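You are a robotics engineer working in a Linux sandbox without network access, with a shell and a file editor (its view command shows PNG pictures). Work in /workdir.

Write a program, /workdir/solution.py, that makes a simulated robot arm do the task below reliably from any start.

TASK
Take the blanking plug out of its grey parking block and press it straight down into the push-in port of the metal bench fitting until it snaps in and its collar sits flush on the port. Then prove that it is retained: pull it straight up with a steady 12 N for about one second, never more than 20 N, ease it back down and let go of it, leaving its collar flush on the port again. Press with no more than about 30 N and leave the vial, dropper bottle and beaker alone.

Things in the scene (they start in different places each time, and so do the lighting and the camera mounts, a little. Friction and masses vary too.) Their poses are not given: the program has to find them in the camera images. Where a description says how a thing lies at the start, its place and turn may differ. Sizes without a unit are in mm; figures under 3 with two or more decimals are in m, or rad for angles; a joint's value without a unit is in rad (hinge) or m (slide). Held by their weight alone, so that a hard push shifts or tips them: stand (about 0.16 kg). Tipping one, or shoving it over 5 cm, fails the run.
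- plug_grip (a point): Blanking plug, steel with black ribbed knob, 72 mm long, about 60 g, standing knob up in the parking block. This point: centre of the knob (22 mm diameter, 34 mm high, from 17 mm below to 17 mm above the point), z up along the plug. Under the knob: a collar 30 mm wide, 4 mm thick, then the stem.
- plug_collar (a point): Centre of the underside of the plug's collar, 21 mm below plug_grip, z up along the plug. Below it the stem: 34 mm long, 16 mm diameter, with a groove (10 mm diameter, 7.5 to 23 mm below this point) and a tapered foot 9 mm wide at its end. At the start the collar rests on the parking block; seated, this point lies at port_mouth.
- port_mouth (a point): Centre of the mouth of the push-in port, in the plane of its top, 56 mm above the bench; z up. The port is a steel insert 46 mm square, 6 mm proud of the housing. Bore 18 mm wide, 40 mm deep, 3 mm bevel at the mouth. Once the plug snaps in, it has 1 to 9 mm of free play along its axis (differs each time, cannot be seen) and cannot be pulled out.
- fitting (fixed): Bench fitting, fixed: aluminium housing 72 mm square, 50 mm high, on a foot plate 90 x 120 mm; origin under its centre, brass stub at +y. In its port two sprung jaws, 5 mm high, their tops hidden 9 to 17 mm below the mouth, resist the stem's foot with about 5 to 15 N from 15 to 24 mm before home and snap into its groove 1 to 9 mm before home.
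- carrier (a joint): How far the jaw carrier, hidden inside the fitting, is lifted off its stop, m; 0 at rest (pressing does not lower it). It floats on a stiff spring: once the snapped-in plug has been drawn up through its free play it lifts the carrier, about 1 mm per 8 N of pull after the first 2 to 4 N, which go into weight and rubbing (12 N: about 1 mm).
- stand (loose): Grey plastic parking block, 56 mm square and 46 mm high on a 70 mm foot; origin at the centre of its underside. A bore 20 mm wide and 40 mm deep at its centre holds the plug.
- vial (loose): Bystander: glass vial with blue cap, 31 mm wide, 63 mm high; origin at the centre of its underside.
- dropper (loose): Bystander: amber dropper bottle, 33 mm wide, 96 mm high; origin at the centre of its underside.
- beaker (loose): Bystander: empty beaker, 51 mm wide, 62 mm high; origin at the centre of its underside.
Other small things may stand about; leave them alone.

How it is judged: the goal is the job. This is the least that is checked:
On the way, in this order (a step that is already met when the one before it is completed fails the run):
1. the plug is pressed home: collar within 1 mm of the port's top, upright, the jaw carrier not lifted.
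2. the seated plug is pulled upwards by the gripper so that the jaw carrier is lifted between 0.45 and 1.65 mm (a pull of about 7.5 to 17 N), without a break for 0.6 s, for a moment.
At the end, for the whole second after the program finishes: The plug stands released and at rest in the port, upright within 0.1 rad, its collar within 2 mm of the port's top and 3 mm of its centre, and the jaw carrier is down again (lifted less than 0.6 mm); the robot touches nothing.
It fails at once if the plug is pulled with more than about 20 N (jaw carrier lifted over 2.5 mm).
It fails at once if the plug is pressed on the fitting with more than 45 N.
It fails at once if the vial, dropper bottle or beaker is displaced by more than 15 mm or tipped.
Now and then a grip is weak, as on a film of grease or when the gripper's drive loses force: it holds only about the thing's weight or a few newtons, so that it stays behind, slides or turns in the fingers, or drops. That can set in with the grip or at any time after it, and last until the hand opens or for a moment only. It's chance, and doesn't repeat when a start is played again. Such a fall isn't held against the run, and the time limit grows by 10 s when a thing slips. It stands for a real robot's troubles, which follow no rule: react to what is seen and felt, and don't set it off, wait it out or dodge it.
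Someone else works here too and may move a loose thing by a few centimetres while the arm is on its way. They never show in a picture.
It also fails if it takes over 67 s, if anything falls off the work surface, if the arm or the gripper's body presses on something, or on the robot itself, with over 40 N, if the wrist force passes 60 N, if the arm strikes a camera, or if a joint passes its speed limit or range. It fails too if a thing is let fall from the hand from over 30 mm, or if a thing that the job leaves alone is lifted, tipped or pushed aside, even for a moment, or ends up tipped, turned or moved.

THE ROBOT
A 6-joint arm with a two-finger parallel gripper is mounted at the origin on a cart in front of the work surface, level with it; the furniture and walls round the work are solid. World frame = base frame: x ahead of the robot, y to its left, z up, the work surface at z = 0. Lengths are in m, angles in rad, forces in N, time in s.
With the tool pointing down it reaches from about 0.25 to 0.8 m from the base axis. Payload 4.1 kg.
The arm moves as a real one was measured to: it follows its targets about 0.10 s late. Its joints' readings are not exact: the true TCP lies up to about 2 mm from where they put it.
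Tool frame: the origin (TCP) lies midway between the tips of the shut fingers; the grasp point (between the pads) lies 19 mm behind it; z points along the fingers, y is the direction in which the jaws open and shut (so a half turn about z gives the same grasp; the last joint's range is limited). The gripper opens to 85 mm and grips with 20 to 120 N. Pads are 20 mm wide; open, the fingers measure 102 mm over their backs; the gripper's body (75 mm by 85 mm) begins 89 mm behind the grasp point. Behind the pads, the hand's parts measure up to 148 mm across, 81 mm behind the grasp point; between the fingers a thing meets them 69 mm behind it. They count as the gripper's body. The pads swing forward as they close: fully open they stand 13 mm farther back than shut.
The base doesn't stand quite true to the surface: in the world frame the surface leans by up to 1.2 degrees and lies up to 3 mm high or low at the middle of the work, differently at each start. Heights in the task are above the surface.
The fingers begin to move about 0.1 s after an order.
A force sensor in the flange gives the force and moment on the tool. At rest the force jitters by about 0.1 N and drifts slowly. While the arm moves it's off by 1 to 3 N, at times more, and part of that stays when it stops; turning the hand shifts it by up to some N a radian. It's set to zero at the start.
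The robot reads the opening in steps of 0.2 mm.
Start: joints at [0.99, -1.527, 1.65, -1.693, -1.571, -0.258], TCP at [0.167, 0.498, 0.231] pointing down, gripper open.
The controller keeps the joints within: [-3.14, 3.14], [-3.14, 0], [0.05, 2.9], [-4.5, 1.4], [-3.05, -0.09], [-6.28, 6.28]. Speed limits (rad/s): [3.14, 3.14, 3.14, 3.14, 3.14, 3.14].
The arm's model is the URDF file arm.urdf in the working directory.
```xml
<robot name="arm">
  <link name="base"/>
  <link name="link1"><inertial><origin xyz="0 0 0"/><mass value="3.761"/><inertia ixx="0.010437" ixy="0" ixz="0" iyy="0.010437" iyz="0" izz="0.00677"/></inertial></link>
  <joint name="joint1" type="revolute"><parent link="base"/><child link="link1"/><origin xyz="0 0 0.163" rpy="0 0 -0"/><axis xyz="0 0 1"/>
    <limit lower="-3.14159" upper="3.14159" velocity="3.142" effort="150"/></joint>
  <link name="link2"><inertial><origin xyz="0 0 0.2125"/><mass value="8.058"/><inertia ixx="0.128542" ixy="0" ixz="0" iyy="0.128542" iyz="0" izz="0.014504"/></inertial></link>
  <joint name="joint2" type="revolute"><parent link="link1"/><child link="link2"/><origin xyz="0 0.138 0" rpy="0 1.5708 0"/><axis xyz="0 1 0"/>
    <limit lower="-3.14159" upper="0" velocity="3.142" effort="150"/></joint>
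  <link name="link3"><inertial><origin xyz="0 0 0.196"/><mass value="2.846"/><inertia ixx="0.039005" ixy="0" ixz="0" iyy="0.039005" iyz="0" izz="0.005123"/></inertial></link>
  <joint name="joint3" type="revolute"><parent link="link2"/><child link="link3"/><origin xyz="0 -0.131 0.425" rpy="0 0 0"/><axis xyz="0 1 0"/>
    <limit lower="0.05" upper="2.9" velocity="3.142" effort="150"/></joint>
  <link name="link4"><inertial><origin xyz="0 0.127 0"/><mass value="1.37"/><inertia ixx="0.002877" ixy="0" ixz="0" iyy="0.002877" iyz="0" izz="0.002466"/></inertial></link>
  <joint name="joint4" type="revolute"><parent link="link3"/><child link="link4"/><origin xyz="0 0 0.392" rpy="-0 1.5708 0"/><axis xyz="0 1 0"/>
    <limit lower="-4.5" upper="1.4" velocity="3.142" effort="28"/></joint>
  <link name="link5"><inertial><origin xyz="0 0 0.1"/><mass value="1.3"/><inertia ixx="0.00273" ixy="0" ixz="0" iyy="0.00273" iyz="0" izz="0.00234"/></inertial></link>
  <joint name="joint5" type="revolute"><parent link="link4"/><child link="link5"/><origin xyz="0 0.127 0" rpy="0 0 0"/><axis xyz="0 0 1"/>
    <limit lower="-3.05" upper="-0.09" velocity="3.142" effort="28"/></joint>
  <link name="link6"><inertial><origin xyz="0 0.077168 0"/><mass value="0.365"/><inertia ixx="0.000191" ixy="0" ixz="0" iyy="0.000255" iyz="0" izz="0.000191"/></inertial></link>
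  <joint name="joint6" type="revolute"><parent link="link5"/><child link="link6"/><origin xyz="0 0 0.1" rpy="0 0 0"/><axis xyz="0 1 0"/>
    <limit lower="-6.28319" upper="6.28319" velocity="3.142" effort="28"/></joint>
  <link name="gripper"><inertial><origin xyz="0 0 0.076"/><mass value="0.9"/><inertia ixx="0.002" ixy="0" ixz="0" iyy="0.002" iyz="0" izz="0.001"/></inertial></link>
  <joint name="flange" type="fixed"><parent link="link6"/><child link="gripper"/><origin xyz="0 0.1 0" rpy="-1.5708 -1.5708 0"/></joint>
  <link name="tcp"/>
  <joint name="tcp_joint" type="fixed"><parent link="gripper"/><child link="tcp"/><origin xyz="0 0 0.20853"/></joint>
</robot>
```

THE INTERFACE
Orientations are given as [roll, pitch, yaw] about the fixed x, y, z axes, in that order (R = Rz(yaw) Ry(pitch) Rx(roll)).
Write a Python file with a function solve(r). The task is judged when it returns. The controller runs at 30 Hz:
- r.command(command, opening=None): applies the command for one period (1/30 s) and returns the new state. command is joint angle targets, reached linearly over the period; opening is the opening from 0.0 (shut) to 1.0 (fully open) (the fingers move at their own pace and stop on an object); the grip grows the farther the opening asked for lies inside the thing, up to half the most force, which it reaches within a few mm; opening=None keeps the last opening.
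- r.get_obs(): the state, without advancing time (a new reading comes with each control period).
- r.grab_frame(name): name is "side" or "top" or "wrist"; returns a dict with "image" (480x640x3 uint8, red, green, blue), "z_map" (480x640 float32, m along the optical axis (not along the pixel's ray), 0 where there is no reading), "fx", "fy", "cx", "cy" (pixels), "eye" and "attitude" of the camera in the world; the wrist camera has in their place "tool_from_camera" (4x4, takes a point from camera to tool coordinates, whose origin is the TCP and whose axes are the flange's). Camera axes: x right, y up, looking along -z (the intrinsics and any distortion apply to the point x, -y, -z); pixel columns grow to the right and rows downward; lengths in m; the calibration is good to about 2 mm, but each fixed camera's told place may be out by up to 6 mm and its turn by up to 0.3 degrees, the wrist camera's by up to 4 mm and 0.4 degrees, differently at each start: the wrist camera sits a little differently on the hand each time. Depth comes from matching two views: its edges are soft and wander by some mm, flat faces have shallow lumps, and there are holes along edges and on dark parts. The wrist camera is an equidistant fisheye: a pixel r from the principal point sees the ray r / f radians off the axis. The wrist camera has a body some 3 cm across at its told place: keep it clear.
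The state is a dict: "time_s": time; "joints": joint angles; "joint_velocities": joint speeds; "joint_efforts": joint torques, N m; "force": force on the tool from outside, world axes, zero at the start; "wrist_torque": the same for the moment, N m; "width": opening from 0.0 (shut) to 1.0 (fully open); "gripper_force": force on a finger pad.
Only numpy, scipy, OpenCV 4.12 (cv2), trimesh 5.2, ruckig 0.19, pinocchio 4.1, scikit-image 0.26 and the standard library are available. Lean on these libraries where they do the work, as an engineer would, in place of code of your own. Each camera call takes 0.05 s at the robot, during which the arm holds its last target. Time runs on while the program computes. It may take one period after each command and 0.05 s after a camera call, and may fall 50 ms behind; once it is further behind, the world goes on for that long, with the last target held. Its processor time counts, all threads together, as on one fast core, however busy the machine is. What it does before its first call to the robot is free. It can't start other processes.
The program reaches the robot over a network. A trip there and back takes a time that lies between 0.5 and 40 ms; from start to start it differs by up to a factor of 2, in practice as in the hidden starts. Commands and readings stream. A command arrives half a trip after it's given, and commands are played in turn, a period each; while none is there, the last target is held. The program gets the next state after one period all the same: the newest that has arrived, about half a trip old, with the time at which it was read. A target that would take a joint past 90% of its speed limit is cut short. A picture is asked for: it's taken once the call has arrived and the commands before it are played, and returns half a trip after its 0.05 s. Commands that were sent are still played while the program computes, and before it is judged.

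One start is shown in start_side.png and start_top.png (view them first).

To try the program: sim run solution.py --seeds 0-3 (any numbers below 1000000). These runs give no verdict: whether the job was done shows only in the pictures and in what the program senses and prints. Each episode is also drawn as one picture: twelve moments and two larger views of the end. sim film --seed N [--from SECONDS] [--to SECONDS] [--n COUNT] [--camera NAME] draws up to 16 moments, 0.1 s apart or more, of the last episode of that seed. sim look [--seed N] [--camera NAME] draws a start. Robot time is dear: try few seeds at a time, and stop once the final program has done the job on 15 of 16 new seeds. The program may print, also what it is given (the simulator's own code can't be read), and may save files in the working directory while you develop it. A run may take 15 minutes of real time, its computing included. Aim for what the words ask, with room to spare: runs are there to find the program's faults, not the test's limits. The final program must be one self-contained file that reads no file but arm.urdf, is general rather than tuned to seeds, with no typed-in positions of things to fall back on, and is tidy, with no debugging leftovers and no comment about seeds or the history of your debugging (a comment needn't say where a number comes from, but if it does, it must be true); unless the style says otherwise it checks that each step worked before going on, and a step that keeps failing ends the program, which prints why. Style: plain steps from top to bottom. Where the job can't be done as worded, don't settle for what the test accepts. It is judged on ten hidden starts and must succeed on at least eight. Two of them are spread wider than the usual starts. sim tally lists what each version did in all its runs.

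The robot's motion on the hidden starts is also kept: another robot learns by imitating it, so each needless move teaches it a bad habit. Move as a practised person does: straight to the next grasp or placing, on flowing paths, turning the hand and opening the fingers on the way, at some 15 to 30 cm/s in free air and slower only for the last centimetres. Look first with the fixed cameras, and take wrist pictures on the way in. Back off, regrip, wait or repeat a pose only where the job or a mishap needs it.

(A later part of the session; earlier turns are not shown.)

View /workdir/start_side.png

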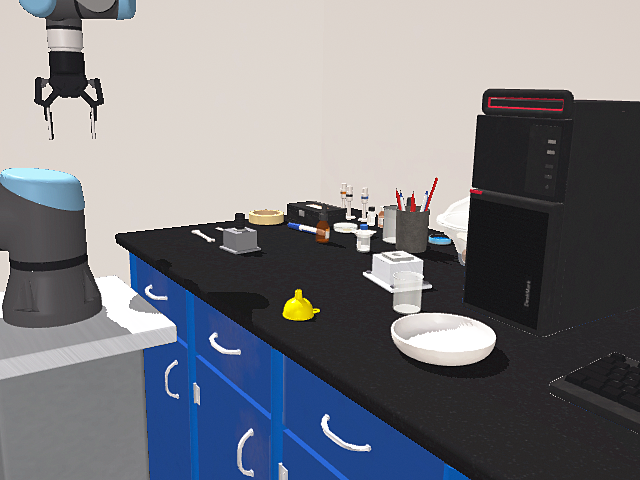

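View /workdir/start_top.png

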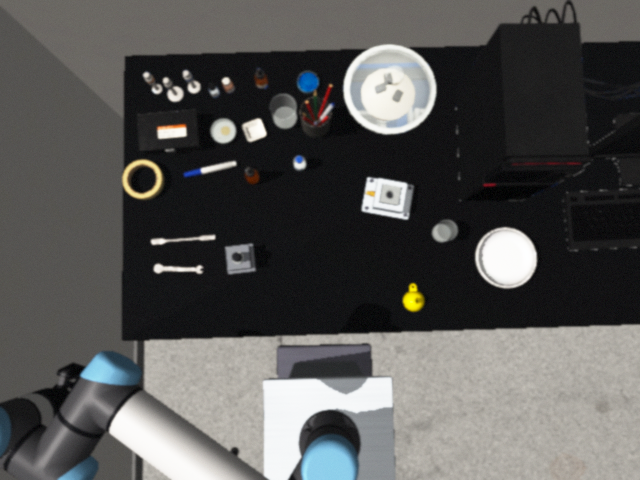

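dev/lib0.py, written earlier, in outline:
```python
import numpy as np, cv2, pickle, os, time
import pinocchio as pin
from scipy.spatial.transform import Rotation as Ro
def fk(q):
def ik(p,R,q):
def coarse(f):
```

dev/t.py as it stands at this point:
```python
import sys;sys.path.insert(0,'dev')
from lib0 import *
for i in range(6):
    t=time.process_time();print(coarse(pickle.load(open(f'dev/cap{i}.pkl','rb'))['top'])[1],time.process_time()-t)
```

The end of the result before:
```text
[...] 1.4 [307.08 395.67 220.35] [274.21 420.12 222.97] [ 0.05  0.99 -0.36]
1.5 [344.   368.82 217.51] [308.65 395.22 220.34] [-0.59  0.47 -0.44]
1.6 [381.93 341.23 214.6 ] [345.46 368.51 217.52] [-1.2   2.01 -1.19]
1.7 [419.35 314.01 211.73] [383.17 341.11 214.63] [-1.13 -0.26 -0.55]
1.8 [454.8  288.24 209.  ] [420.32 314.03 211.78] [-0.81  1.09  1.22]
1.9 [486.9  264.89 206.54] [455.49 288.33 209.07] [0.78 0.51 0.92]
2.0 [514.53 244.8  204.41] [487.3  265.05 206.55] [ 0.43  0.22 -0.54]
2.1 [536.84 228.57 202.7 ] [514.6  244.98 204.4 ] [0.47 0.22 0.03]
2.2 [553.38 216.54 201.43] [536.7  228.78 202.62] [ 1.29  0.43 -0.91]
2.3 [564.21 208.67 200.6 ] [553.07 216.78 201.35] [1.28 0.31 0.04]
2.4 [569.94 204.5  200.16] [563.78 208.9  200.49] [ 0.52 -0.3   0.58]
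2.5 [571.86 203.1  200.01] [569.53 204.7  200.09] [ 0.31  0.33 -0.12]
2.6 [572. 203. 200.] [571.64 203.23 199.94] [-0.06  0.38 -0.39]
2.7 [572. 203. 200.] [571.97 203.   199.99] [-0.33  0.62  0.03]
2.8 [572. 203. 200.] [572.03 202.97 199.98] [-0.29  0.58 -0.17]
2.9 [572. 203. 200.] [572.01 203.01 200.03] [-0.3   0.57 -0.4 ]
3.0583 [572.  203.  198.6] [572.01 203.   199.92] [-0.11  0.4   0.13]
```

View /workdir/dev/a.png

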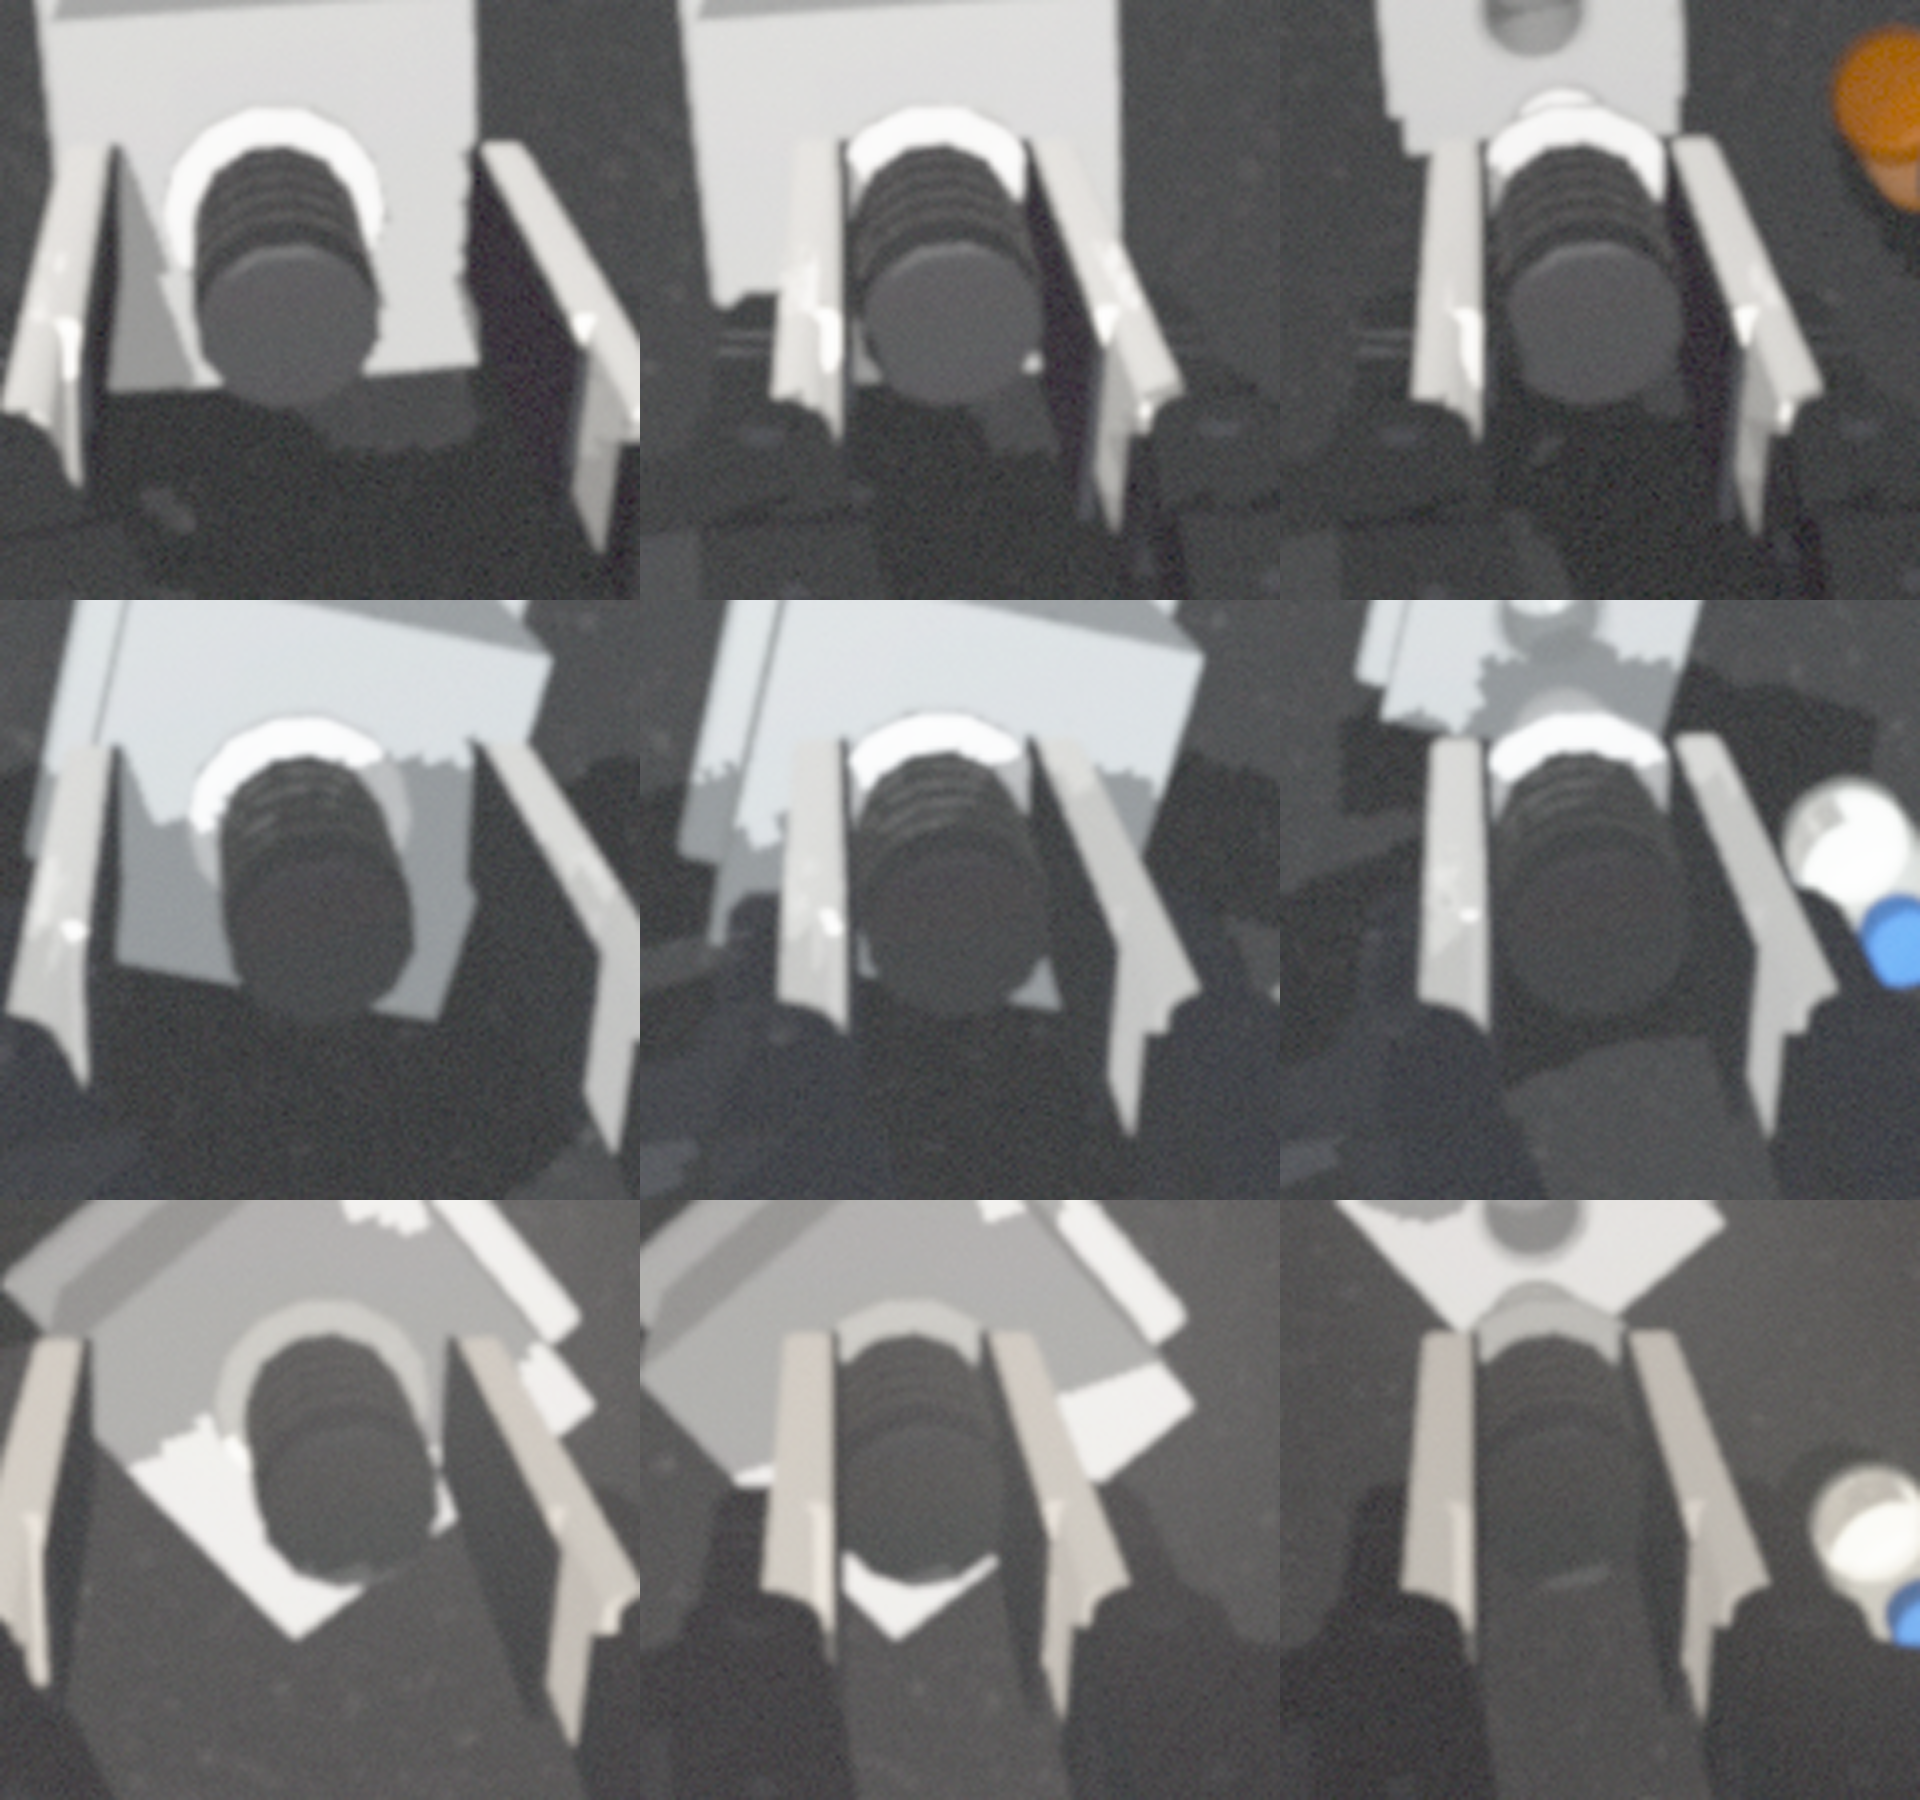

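```bash
cd /workdir; cat > dev/v4.py <<'E'
import sys;sys.path.insert(0,'dev')
from lib0 import *
import glob
from scipy.optimize import least_squares
np.set_printoptions(precision=2,suppress=True,linewidth=150)
def rays(f):
    v,u=np.mgrid[:480,:640];x=(u-f['cx'])/f['fx'];y=(v-f['cy'])/f['fy'];th=np.hypot(x,y);k=np.tan(th)/th
    return np.stack([x*k,-y*k,-np.ones_like(x)],-1)
def proj(f,T,P):
    C=(P-T[:3,3])@T[:3,:3];r=np.hypot(C[:,0],C[:,1]);k=np.arctan2(r,-C[:,2])/r
    return np.c_[f['cx']+f['fx']*k*C[:,0],f['cy']-f['fy']*k*C[:,1]]
def ortho(f,T,o,ex,ey,n,s):
    a,b=np.meshgrid((np.arange(n)-n//2)*s,(np.arange(n)-n//2)*s)
    P=o+a.reshape(-1,1)*ex+b.reshape(-1,1)*ey;uv=proj(f,T,P).astype('f4').reshape(n,n,2)
    return cv2.remap(f['image'][...,::-1].copy(),uv,None,2)
rows=[]
for fn in sorted(glob.glob('dev/ex_*.pkl')):
    d=pickle.load(open(fn,'rb'));k=d['fr'][8][4]
    q0=d['log'][k][2]['joints'];q1=np.mean([l[2]['joints'] for l in d['log'][k+15:k+28]],0)
    e0=np.mean([l[2]['joint_efforts'] for l in d['log'][k-3:k+2]],0);e1=np.mean([l[2]['joint_efforts'] for l in d['log'][k+15:k+28]],0)
    Fo=np.mean([l[2]['force'] for l in d['log'][k+15:k+28]],0)-np.mean([l[2]['force'] for l in d['log'][k-3:k+2]],0)
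    J=pin.computeFrameJacobian(M,D,q0,F,pin.LOCAL_WORLD_ALIGNED)
    print('dq',(q1-q0)*1e3,'tau',J[:3].T@Fo,'eff',e1-e0,'K',(e0-e1)/(q1-q0))
    r=[]
    for i in (0,6,10):
        f=d['fr'][i][1];im=ortho(f,f['tool_from_camera'],np.array([.010,0,-.025]),np.array([0,1,0]),np.array([0,0,-1]),500,.0002)
        for y in range(0,500,50): im[y,::4]=(0,0,255);im[::4,y]=(0,0,255)
        r.append(im)
    n,f,o,_,_=d['fr'][6];T=fk(o['joints'])@f['tool_from_camera']
    r.append(ortho(f,T,np.r_[d['f'],.008],np.array([0,-1,0]),np.array([-1,0,0]),500,.0004))
    rows.append(np.hstack(r))
cv2.imwrite('dev/a.png',np.vstack(rows))
E
python3 dev/v4.py
```

View /workdir/dev/a.png

```text
dq [ 0.04 -0.63 -0.41 -0.23 -0.04 -0.  ] tau [ 0.11 -3.88 -2.36 -0.32 -0.03  0.  ] eff [-0.08  3.96  2.33  0.28  0.04 -0.  ] K [1929.39 6296.6  5703.41 1221.44 1274.92 -775.03]
dq [ 0.11 -2.   -1.03 -0.39  0.19 -0.04] tau [  0.69 -11.76  -6.49  -0.58   0.04   0.  ] eff [-0.82 11.78  6.42  0.42 -0.23  0.04] K [7498.69 5884.   6219.24 1095.64 1217.12  948.33]
dq [ 0.03 -0.55 -0.38 -0.32 -0.02 -0.  ] tau [-0.16 -3.16 -2.21 -0.45 -0.1   0.  ] eff [ 0.07  3.3   2.22  0.37  0.04 -0.  ] K [-2549.55  5950.89  5895.88  1148.89  2037.89  -960.66]
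```

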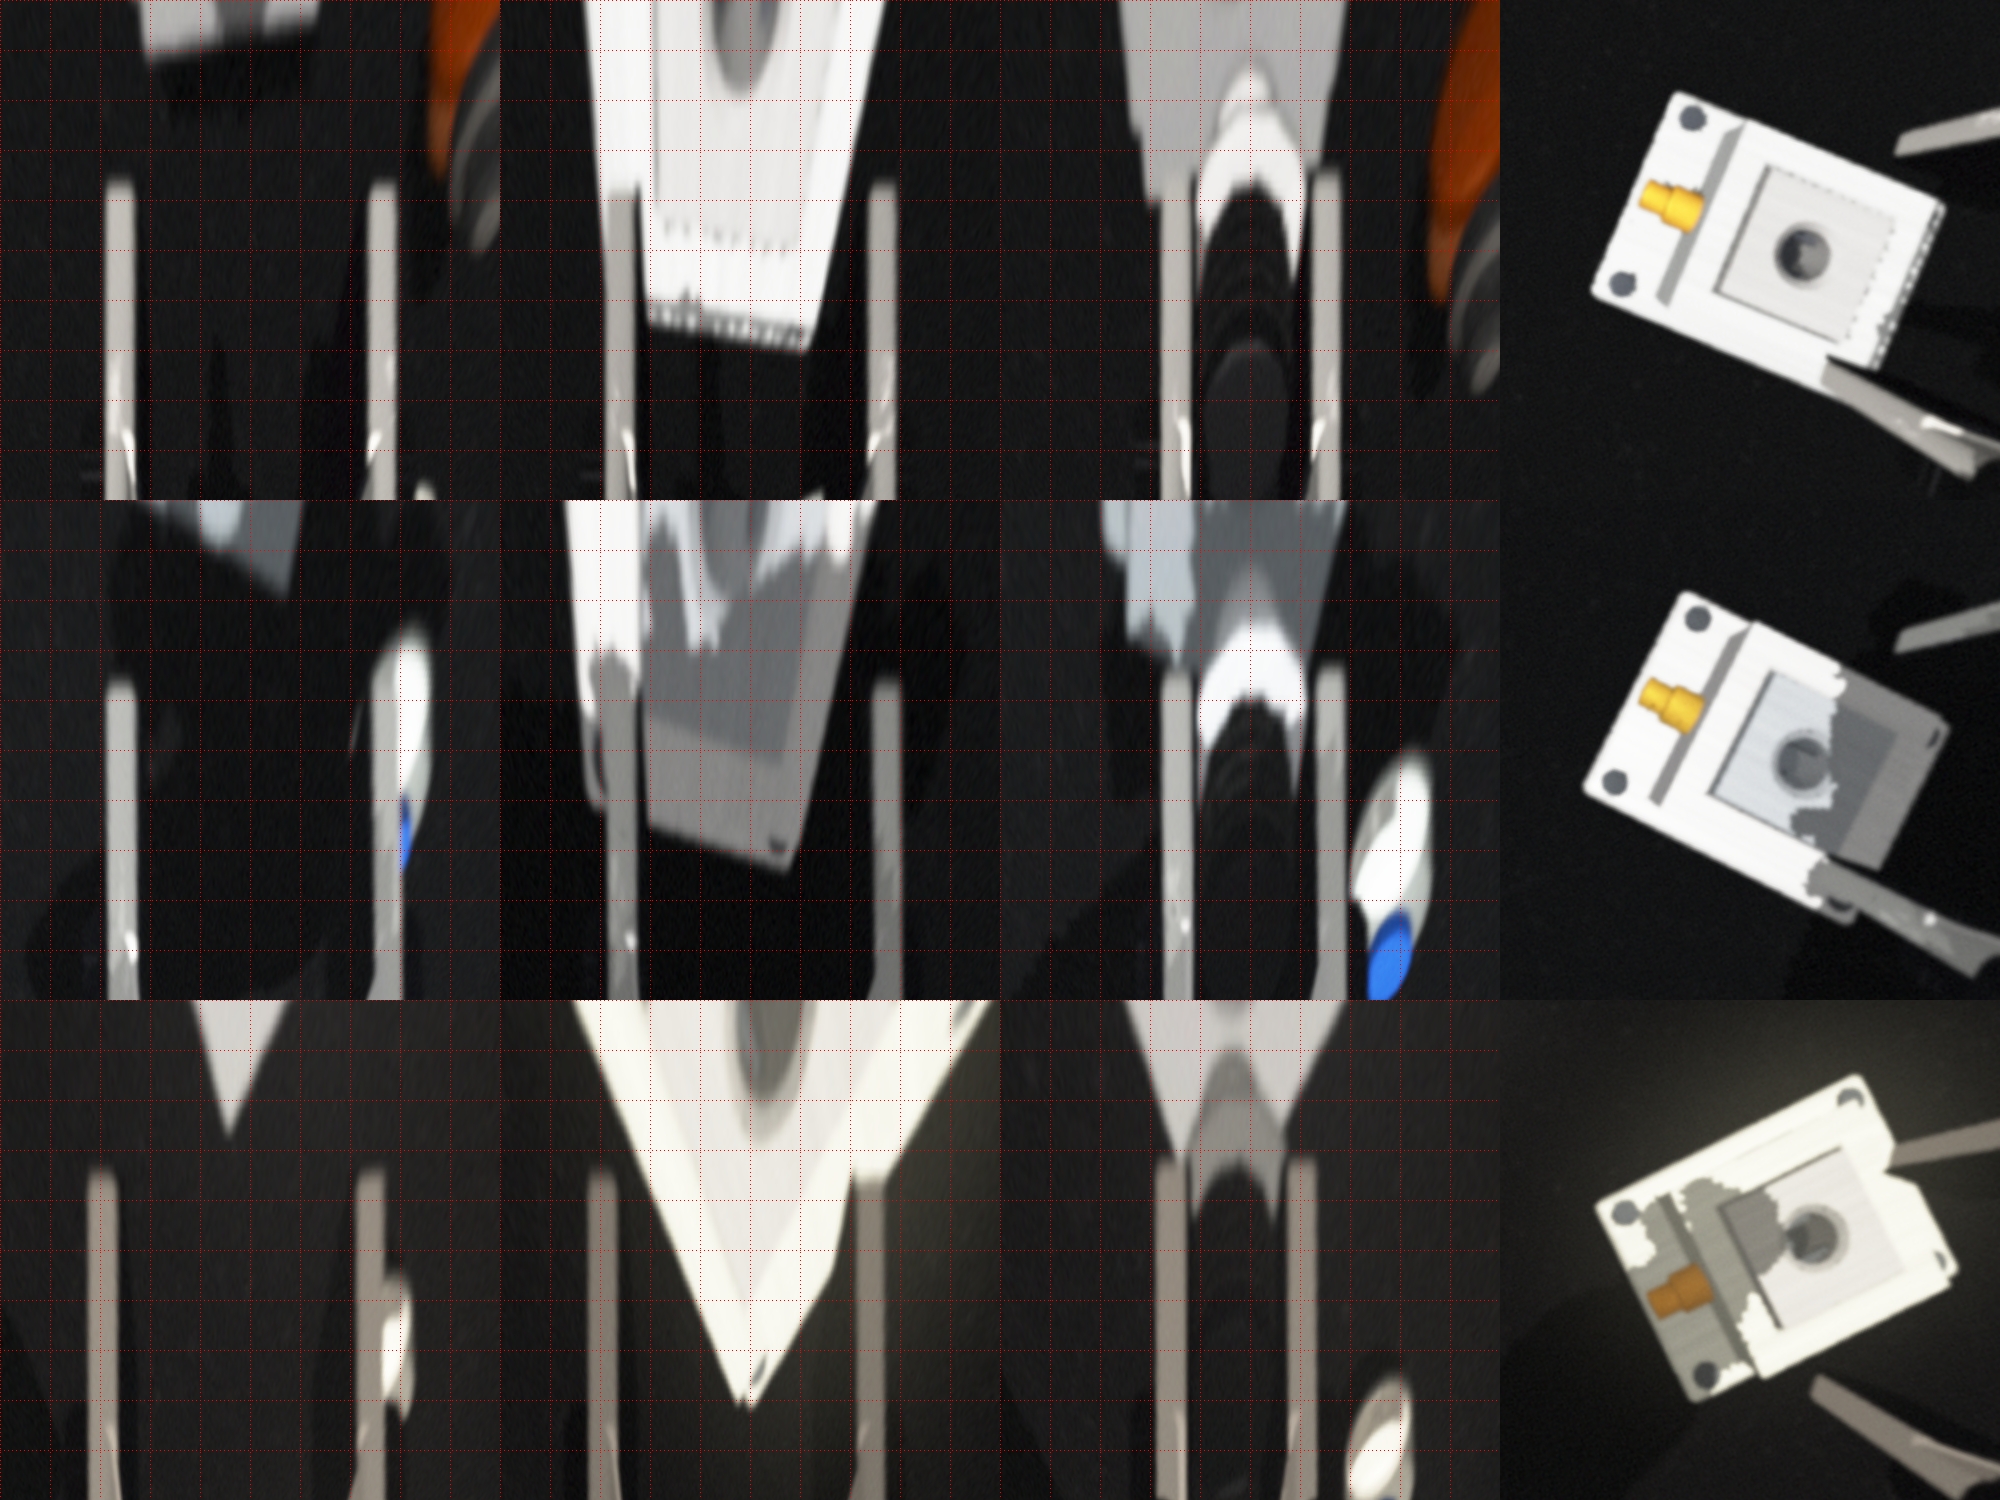

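```bash
cd /workdir; cat > dev/p1.py <<'E'
"""Take the blanking plug from its parking block, snap it into the port and pull-test it.

Poses are 4x4 matrices in the bench frame: the base frame, leaned so that z is normal to
the bench. The plug's frame sits at the centre of its collar's underside, z towards the knob.
"""
import os
from functools import lru_cache

import cv2
import numpy as np
import pinocchio as pin
from ruckig import InputParameter, OutputParameter, Result, Ruckig, Synchronization
from scipy import ndimage
from scipy.optimize import least_squares
from scipy.spatial.transform import Rotation

cv2.setNumThreads(1)

# The things, m.
KNOB_RADIUS, KNOB_TOP, COLLAR_TOP, STEM_LENGTH = 0.011, 0.038, 0.004, 0.034
PLUG_PROFILE = np.array([  # (radius, height) from the foot to the knob
    (0, -34), (4.5, -34), (8, -26), (8, -23), (5, -23), (5, -7.5), (8, -7.5), (8, 0),
    (15, 0), (15, 4), (11.3, 4), (11.3, 38), (0, 38)]) / 1000
STAND_HEIGHT, PORT_HEIGHT, HOUSING_HEIGHT, PLATE_HEIGHT = 0.046, 0.056, 0.050, 0.008
FREE_PLAY = 0.009
TALLEST_BYSTANDER = 0.096

# The hand, m.
STROKE = 0.085
OPEN, SHUT = 0.047, 0.008
FINGER_FACE_X, FINGER_TIP_Z = 0.0074, -0.003  # the bright side of a finger when OPEN
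PAD_THICKNESS, FINGER_THICKNESS = 0.0014, 0.0060

UP = np.array([0.0, 0.0, 1.0])


class StepFailed(Exception):
    """A step cannot be completed; the message says why."""


# ---------------------------------------------------------------- geometry

def pose(position, rotation=np.eye(3)):
    T = np.eye(4)
    T[:3, :3], T[:3, 3] = rotation, position
    return T


def apply(T, points):
    return points @ T[:3, :3].T + T[:3, 3]


def turn(rotation_vector):
    return pin.exp3(np.asarray(rotation_vector, float))


def box(x, y, z0, z1):
    return np.array([(a * x / 2, b * y / 2, z) for a in (-1, 1) for b in (-1, 1) for z in (z0, z1)])


def cylinder(radius, z0, z1):
    angles = np.linspace(0, 2 * np.pi, 32, endpoint=False)
    return np.array([(radius * np.cos(a), radius * np.sin(a), z) for a in angles for z in (z0, z1)])


def plug_distance_table(cell=0.00025, extent=0.08):
    """Signed distance to the plug's surface, over (radius, height)."""
    n = int(extent / cell)
    inside = np.zeros((2 * n, n), np.uint8)
    cv2.fillPoly(inside, [np.round(PLUG_PROFILE / cell + (0, n)).astype(np.int32)], 1)
    table = cell * (ndimage.distance_transform_edt(1 - inside) - ndimage.distance_transform_edt(inside))

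    def distance(points):
        where = [points[:, 2] / cell + n, np.hypot(points[:, 0], points[:, 1]) / cell]
        return ndimage.map_coordinates(table, where, order=1, mode="nearest")
    return distance


plug_distance = plug_distance_table()


# ---------------------------------------------------------------- pictures

@lru_cache
def pixel_rays(fx, fy, cx, cy, fisheye):
    """Each pixel's ray in camera axes, scaled to unit depth."""
    v, u = np.mgrid[:480, :640].astype(np.float32)
    x, y = (u - cx) / fx, (cy - v) / fy
    angle = np.maximum(np.hypot(x, y), 1e-6)
    scale = np.tan(angle) / angle if fisheye else 1
    return np.dstack([x * scale, y * scale, -np.ones_like(x)]).astype(np.float32)


class View:
    """A camera frame together with the pose it was taken from."""

    def __init__(self, frame, camera):
        self.camera = camera
        self.fisheye = "tool_from_camera" in frame
        self.intrinsics = tuple(float(frame[k]) for k in ("fx", "fy", "cx", "cy"))
        self.gray = cv2.cvtColor(frame["image"], cv2.COLOR_RGB2GRAY).astype(np.float32)
        self.depth = frame["z_map"]

    def cloud(self, stride):
        """The measured points and the brightness of each."""
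        some = np.s_[::stride, ::stride]
        depth = self.depth[some]
        seen = depth > 0
        rays = pixel_rays(*self.intrinsics, self.fisheye)[some][seen]
        return apply(self.camera.astype(np.float32), rays * depth[seen, None]), self.gray[some][seen]

    def to_camera(self, points):
        return (points - self.camera[:3, 3]) @ self.camera[:3, :3]

    def project(self, points):
        """Pixels of points in the wrist camera's fisheye."""
        fx, fy, cx, cy = self.intrinsics
        x, y, z = np.moveaxis(self.to_camera(points), -1, 0)
        off_axis = np.maximum(np.hypot(x, y), 1e-9)
        scale = np.arctan2(off_axis, -z) / off_axis
        return np.stack([cx + fx * scale * x, cy - fy * scale * y], -1)


def sample(image, pixels, interpolation=cv2.INTER_LINEAR):
    grid = pixels.reshape(len(pixels), -1, 2).astype(np.float32)
    return cv2.remap(image, grid, None, interpolation, borderMode=cv2.BORDER_REPLICATE).reshape(pixels.shape[:-1])


def edge_pieces(a, b, step=0.002):
    """The edge from a to b as short pieces, shaped (n, 2, 3)."""
    points = np.linspace(a, b, int(np.linalg.norm(np.subtract(b, a)) / step) + 2)
    return np.stack([points[:-1], points[1:]], 1)


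def silhouette(view, solids):
    """Visible outline of some convex solids, in pieces that run clockwise in the picture."""
    pixels = [view.project(solid).astype(np.float32) for solid in solids]
    hulls = [cv2.convexHull(p, returnPoints=False)[:, 0] for p in pixels]
    outline = []
    for i, (solid, hull) in enumerate(zip(solids, hulls)):
        pieces = np.concatenate([edge_pieces(solid[a], solid[b]) for a, b in zip(hull, np.roll(hull, -1))])
        for j in set(range(len(solids))) - {i}:
            other = pixels[j][hulls[j]]
            pieces = pieces[[cv2.pointPolygonTest(other, tuple(p), True) < -2 for p in view.project(pieces.mean(1))]]
        outline.append(pieces)
    outline = np.concatenate(outline)
    middles = outline.mean(1)
    nearest = cv2.erode(np.where(view.depth > 0, view.depth, np.float32(9)), np.ones((7, 7), np.uint8))
    hidden = sample(nearest, view.project(middles), cv2.INTER_NEAREST) < -view.to_camera(middles)[:, 2] - 0.06
    return outline[~hidden]


def fit_edges(view, pieces, centre, freedom, reach):
    """Move a rigid outline, bright on its right, onto the edges in a wrist picture.

    freedom is how far it may be out in x, y, z and yaw about centre; reach is the search
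    range in pixels. Returns those four corrections and the share of the outline found.
    """
    def place(x):
        ends = view.project((pieces - centre) @ turn(x[3] * UP).T + centre + x[:3])
        along = ends[:, 1] - ends[:, 0]
        along /= np.linalg.norm(along, axis=1, keepdims=True)
        return ends.mean(1), np.c_[-along[:, 1], along[:, 0]]

    def rise(at, normal):
        return sample(view.gray, at + normal) - sample(view.gray, at - normal)

    x = np.zeros(4)
    middles, normals = place(x)
    shifts = np.mgrid[-reach:reach + 1, -reach:reach + 1].reshape(2, -1).T
    contrast = np.clip(rise(middles[:, None] + shifts, normals[:, None]), 0, None)
    shift = shifts[np.sqrt(np.minimum(contrast, 80)).sum(0).argmax()]

    for half_width in (5, 3, 2, 2):
        middles, normals = place(x)
        across = np.arange(-half_width, half_width + 0.01, 0.25)
        profile = rise((middles + shift)[:, None] + across[:, None] * normals[:, None], normals[:, None])
        strength = profile.max(1)
        peak = np.clip(profile - 0.7 * strength[:, None], 0, None) + 1e-6
        offset = peak @ across / peak.sum(1)
        error = offset + normals @ shift
        J = np.stack([((place(x + d)[0] - middles) * normals).sum(1) / 1e-4 for d in 1e-4 * np.eye(4)], 1)
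        misfit = offset / half_width
        for _ in range(5):
            weight = np.clip(strength / 40, 0, 1) ** 2 / (1 + (misfit / 0.5) ** 2)
            prior = np.diag(1 / np.square(freedom))
            dx = np.linalg.solve(J.T * weight @ J + prior, J.T @ (weight * error) - prior @ x)
            misfit = error - J @ dx
        x, shift = x + dx, np.zeros(2)
    return x, np.mean((strength > 15) & (np.abs(misfit) < 1))


class Relief:
    """Height and brightness of a patch of the bench, on a grid."""
    CELL = 0.003

    def __init__(self, points, gray, low, high):
        self.low = np.asarray(low, float)
        shape = np.ceil((high - self.low) / self.CELL).astype(int)
        cells = np.floor((points[:, :2] - self.low) / self.CELL).astype(int)
        inside = ((cells >= 0) & (cells < shape)).all(1)
        index = np.ravel_multi_index(cells[inside].T, shape)

        def total(values):
            return np.bincount(index, values, shape.prod()).reshape(shape).astype(np.float32)
        count = total(None)
        self.seen = np.minimum(count, 1)
        self.height = total(points[inside, 2]) / np.maximum(count, 1)
        self.bright = total(np.clip((gray[inside] - 45) / 30, 0, 1)) / np.maximum(count, 1)
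        self.xy = self.low + self.CELL * (np.dstack(np.indices(shape)) + 0.5)

    def mismatch(self, layer, profile, inner, outer):
        """Mean square difference, round every cell, from a radial profile given in mm."""
        n = int(outer / 1000 / self.CELL)
        radius = 1000 * self.CELL * np.hypot(*np.mgrid[-n:n + 1, -n:n + 1])
        kernel = ((radius >= inner) & (radius <= outer)) / np.maximum(radius, 8)
        kernel /= kernel.sum()
        wanted = np.interp(radius, *profile)

        def spread(image, k):
            return cv2.filter2D(self.seen * image, -1, k.astype(np.float32), borderType=cv2.BORDER_CONSTANT)
        cover = spread(1, kernel)
        square = spread(layer ** 2, kernel) - 2 * spread(layer, kernel * wanted) + spread(1, kernel * wanted ** 2)
        return np.where(cover > 0.25, square / np.maximum(cover, 0.25), 1e3)

    def best(self, heights, brightness, outer):
        """Place of the best match to radial profiles of height and brightness, and its cost."""
        cost = self.mismatch(1000 * np.clip(self.height, -0.01, 0.12), heights, 0, outer) / 100
        cost += 12 * self.mismatch(self.bright, brightness, 15, outer)
        cell = np.unravel_index(cost.argmin(), cost.shape)
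        return self.xy[cell], cost[cell]

    def parked_plug(self):
        return self.best(([0, 9, 15, 28, 42], [78, 76, 48, 43, 4]), ([35, 48], [1, 0]), 48)

    def fitting(self):
        return self.best(([0, 10, 30, 38, 50, 60], [40, 53, 50, 42, 12, 5]), ([45, 72], [1, 0]), 62)

    def plate_yaw(self, centre):
        """Turn of the fitting: its foot plate is bright farther out along its y axis."""
        x, y = np.moveaxis(self.xy - centre, -1, 0)
        ring = (np.abs(np.hypot(x, y) - 0.054) < 0.006) & (self.seen > 0)
        bright = self.bright[ring]
        return np.angle(np.sum((bright - bright.mean()) * -(x[ring] + 1j * y[ring]) ** 2)) / 2


def within(points, centre, radius):
    return np.hypot(*(points[:, :2] - centre[:2]).T) < radius


def fingers_offset(view):
    """Error of the wrist camera's place on the hand, from a view (in tool axes) of the OPEN fingers."""
    pieces = []
    for side in (-1, 1):
        y0, y1 = sorted(side * (OPEN / 2 + PAD_THICKNESS + np.array([0, FINGER_THICKNESS])))
        x, tip, root = FINGER_FACE_X, FINGER_TIP_Z, FINGER_TIP_Z - 0.04
        pieces += [edge_pieces((x, y0, root), (x, y0, tip - 0.004)),
                   edge_pieces((x, y0 + 0.001, tip), (x, y1 - 0.001, tip), 0.0004),
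                   edge_pieces((x, y1, tip - 0.004), (x, y1, root))]
    x, found = fit_edges(view, np.concatenate(pieces), np.zeros(3), (0.003, 0.003, 0.003, 1e-6), 12)
    return -x[:3], found
E
cat > dev/t.py <<'E'
import sys;sys.path.insert(0,'dev')
import time,glob,pickle
from lib0 import fk
from p1 import *
import p1
np.set_printoptions(precision=2,suppress=True,linewidth=150)
for fn in sorted(glob.glob('dev/ex_*.pkl')):
    d=pickle.load(open(fn,'rb'));print(fn)
    t=time.process_time()
    f=d['top'];v=View(f,pose(f['eye'],Rotation.from_euler('xyz',f['attitude']).as_matrix()));P,g=v.cloud(1)
    c=d['c'];P[:,2]-=P[:,0]*c[0]+P[:,1]*c[1]+c[2]
    R=Relief(P,g,(.25,-.4),(.8,.5));s,cs=R.parked_plug();fp,cf=R.fitting();yaw=R.plate_yaw(fp);print(s,cs,fp,cf,np.degrees(yaw),time.process_time()-t)
    n=np.array([-c[0],-c[1],1]);B=pose([.5,0,0],turn(np.cross(UP,n)))@pose([-.5,0,0]);Bi=np.linalg.inv(B)
    offs=[]
    for n,f,o,t0,k in d['fr'][:9]:
        t=time.process_time();off,fo=fingers_offset(View(f,f['tool_from_camera']));print('  ',n,off*1e3,round(fo,2),round(time.process_time()-t,3));offs.append(off)
    off=offs[0]
    for n,f,o,t0,k in d['fr']:
        t=time.process_time()
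        v=View(f,Bi@fk(o['joints'])@pose(off)@f['tool_from_camera']);P,g=v.cloud(2);k=P[:,2]<.097
        if n[0] in 'som':
            R=Relief(P[k],g[k],s-.12,s+.12);xy,cost=R.parked_plug()
            Q=P[k&within(P,xy,.008)];top=np.median(Q[Q[:,2]>.07,2]);z=top-KNOB_TOP
            zs=np.median(P[k&within(P,xy,.025)&~within(P,xy,.018),2])
            cen=np.r_[xy,z];x,fo=fit_edges(v,silhouette(v,[cen+cylinder(.0113,COLLAR_TOP,KNOB_TOP)])[:,::-1],cen,(.005,.005,1e-5,1e-6),8)
            print('  ',n,xy*1e3,round(cost,2),'->',(cen+x[:3])*1e3,round(zs*1e3,1),round(fo,2),round(time.process_time()-t,3))
        elif n[0] in 'fh':
            k=P[:,2]<.065;R=Relief(P[k],g[k],fp-.09,fp+.09);xy,cost=R.fitting();z=np.median(P[k&within(P,xy,.021)&~within(P,xy,.014),2])
            cen=np.r_[xy,z-PORT_HEIGHT];y=yaw
            for it in range(2):
                T=pose(cen,turn(y*UP));x,fo=fit_edges(v,silhouette(v,[apply(T,box(.09,.12,0,PLATE_HEIGHT)),apply(T,box(.072,.072,PLATE_HEIGHT,.05))]),cen,(.005,.005,.005,.1),7);cen=cen+x[:3];y+=x[3]
            print('  ',n,xy*1e3,round(z*1e3,1),round(cost,2),'->',(cen+PORT_HEIGHT*UP)*1e3,np.degrees(y).round(1),round(fo,2),round(time.process_time()-t,3))
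E
OMP_NUM_THREADS=1 OPENBLAS_NUM_THREADS=1 python3 dev/t.py
```

```text
dev/ex_0.3530.pkl
[0.57 0.23] 1.4579532 [ 0.45 -0.08] 1.2665944 -25.26021491391908 0.8355288270000001
   s200 [ 1.48 -0.96 -2.29] 1.0 0.021
   s140 [ 1.45 -0.95 -2.2 ] 1.0 0.02
   s100 [ 1.46 -0.94 -2.13] 0.97 0.019
   off [ 1.48 -0.96 -2.3 ] 0.97 0.01
   mov [ 1.47 -0.96 -2.23] 0.98 0.017
   off2 [ 1.47 -0.96 -2.22] 1.0 0.025
   f140 [ 1.41 -0.91 -1.93] 0.83 0.021
   f90 [ 1.48 -0.95 -1.62] 0.64 0.018
   s50 [ 1.45 -0.94 -2.1 ] 0.86 0.023
   s200 [559. 224.] 1.55 -> [560.49 225.06  46.2 ] 46.4 0.75 0.269
   s140 [559. 224.] 1.44 -> [560.26 225.09  46.47] 46.6 0.72 0.126
   s100 [559. 224.] 1.94 -> [560.18 225.14  46.65] 46.8 0.74 0.114
   off [562. 224.] 1.66 -> [560.74 225.78  47.45] 46.7 0.8 0.096
   mov [571. 215.] 1.44 -> [570.53 215.12  46.62] 46.7 0.65 0.093
   off2 [559. 224.] 1.32 -> [559.24 225.44  46.4 ] 46.6 0.68 0.088
   f140 [448. -88.] 57.1 1.51 -> [448.56 -85.74  55.59] -23.0 0.96 0.127
   f90 [451. -88.] 57.3 1.51 -> [448.51 -85.73  55.93] -23.0 0.85 0.1
   s50 [559. 227.] 3.13 -> [559.94 225.26  46.93] 47.1 0.62 0.113
   h150 [451. -85.] 57.1 1.65 -> [448.68 -85.68  55.7 ] -23.0 0.94 0.151
   h110 [448. -85.] 57.2 1.85 -> [448.51 -85.73  55.51] -23.0 0.94 0.153
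   h98 [451. -85.] 57.1 1.67 -> [448.78 -85.56  58.5 ] -22.9 0.82 0.151
dev/ex_0.3723.pkl
[0.61 0.19] 1.6556402 [ 0.43 -0.01] 1.2634621 -28.50733953846945 0.46334712799999966
   s200 [ 0.55 -1.49  0.15] 0.8 0.019
   s140 [ 0.6  -1.47 -0.12] 0.91 0.018
   s100 [ 0.56 -1.45 -0.04] 0.97 0.019
   off [ 0.65 -1.46 -0.28] 1.0 0.019
   mov [ 0.63 -1.47 -0.27] 1.0 0.017
   off2 [ 0.61 -1.47 -0.2 ] 1.0 0.019
   f140 [ 0.66 -1.49 -0.47] 0.8 0.019
   f90 [ 0.68 -1.51 -0.29] 0.69 0.017
   s50 [ 0.66 -1.5   0.34] 0.77 0.02
   s200 [604. 185.] 1.92 -> [603.28 184.79  53.1 ] 53.8 0.64 0.107
   s140 [604. 185.] 1.95 -> [603.7  184.65  52.67] 53.3 0.62 0.14
   s100 [604. 185.] 2.54 -> [603.91 184.7   52.24] 52.8 0.61 0.144
   off [604. 188.] 1.99 -> [603.94 186.07  53.15] 52.9 0.8 0.132
   mov [613. 179.] 2.06 -> [612.17 176.84  52.62] 53.1 0.64 0.131
   off2 [601. 185.] 1.98 -> [602.7  184.46  52.78] 53.4 0.66 0.138
   f140 [424. -16.] 62.8 1.98 -> [423.53 -15.15  57.62] -27.1 0.95 0.164
   f90 [427. -16.] 62.2 1.87 -> [423.84 -15.31  57.74] -27.0 0.81 0.166
   s50 [604. 185.] 3.62 -> [604.08 184.8   51.66] 52.5 0.6 0.138
   h150 [424. -13.] 62.8 2.07 -> [423.52 -15.11  58.07] -27.1 0.94 0.16
   h110 [424. -13.] 62.4 2.1 -> [423.72 -15.22  58.17] -27.1 0.83 0.107
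   h98 [427. -10.] 62.1 2.04 -> [424.08 -15.18  61.24] -27.1 0.79 0.113
dev/ex_0.3944.pkl
[0.57 0.2 ] 1.1946228 [ 0.53 -0.05] 1.169534 27.041624350841357 0.4190352869999998
   s200 [ 0.04  2.33 -0.57] 0.91 0.016
   s140 [ 0.1   2.35 -0.71] 1.0 0.013
   s100 [ 0.09  2.35 -0.41] 0.94 0.013
   off [ 0.12  2.35 -0.62] 0.94 0.016
   mov [ 0.1   2.35 -0.61] 0.91 0.015
   off2 [ 0.11  2.35 -0.73] 1.0 0.016
   f140 [ 0.08  2.35 -0.35] 0.9 0.011
   f90 [-0.1   2.31 -0.  ] 0.62 0.014
   s50 [ 0.    2.33 -0.17] 0.86 0.012
   s200 [577. 194.] 1.38 -> [577.1  196.92  47.46] 47.6 0.67 0.08
   s140 [577. 197.] 1.43 -> [577.18 196.66  47.18] 47.5 0.64 0.105
   s100 [577. 194.] 1.84 -> [577.64 199.3   47.4 ] 47.5 0.47 0.103
   off [580. 197.] 1.71 -> [577.7  197.22  47.12] 47.6 0.68 0.091
   mov [586. 188.] 1.49 -> [585.86 188.72  47.6 ] 47.5 0.78 0.077
   off2 [577. 197.] 1.55 -> [576.1  196.46  47.34] 47.5 0.67 0.102
   f140 [532. -58.] 58.2 1.36 -> [533.98 -57.49  56.57] 26.4 0.93 0.121
   f90 [532. -58.] 58.1 1.29 -> [534.19 -57.54  56.24] 26.4 0.8 0.136
   s50 [577. 197.] 3.12 -> [577.39 196.64  47.45] 47.6 0.59 0.125
   h150 [532. -58.] 58.0 1.52 -> [534.14 -57.64  55.91] 26.5 0.94 0.127
   h110 [535. -58.] 58.3 1.65 -> [534.3  -57.3   56.77] 26.5 0.88 0.138
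   h98 [535. -58.] 58.1 1.67 -> [534.29 -57.37  56.65] 26.5 0.87 0.13
```

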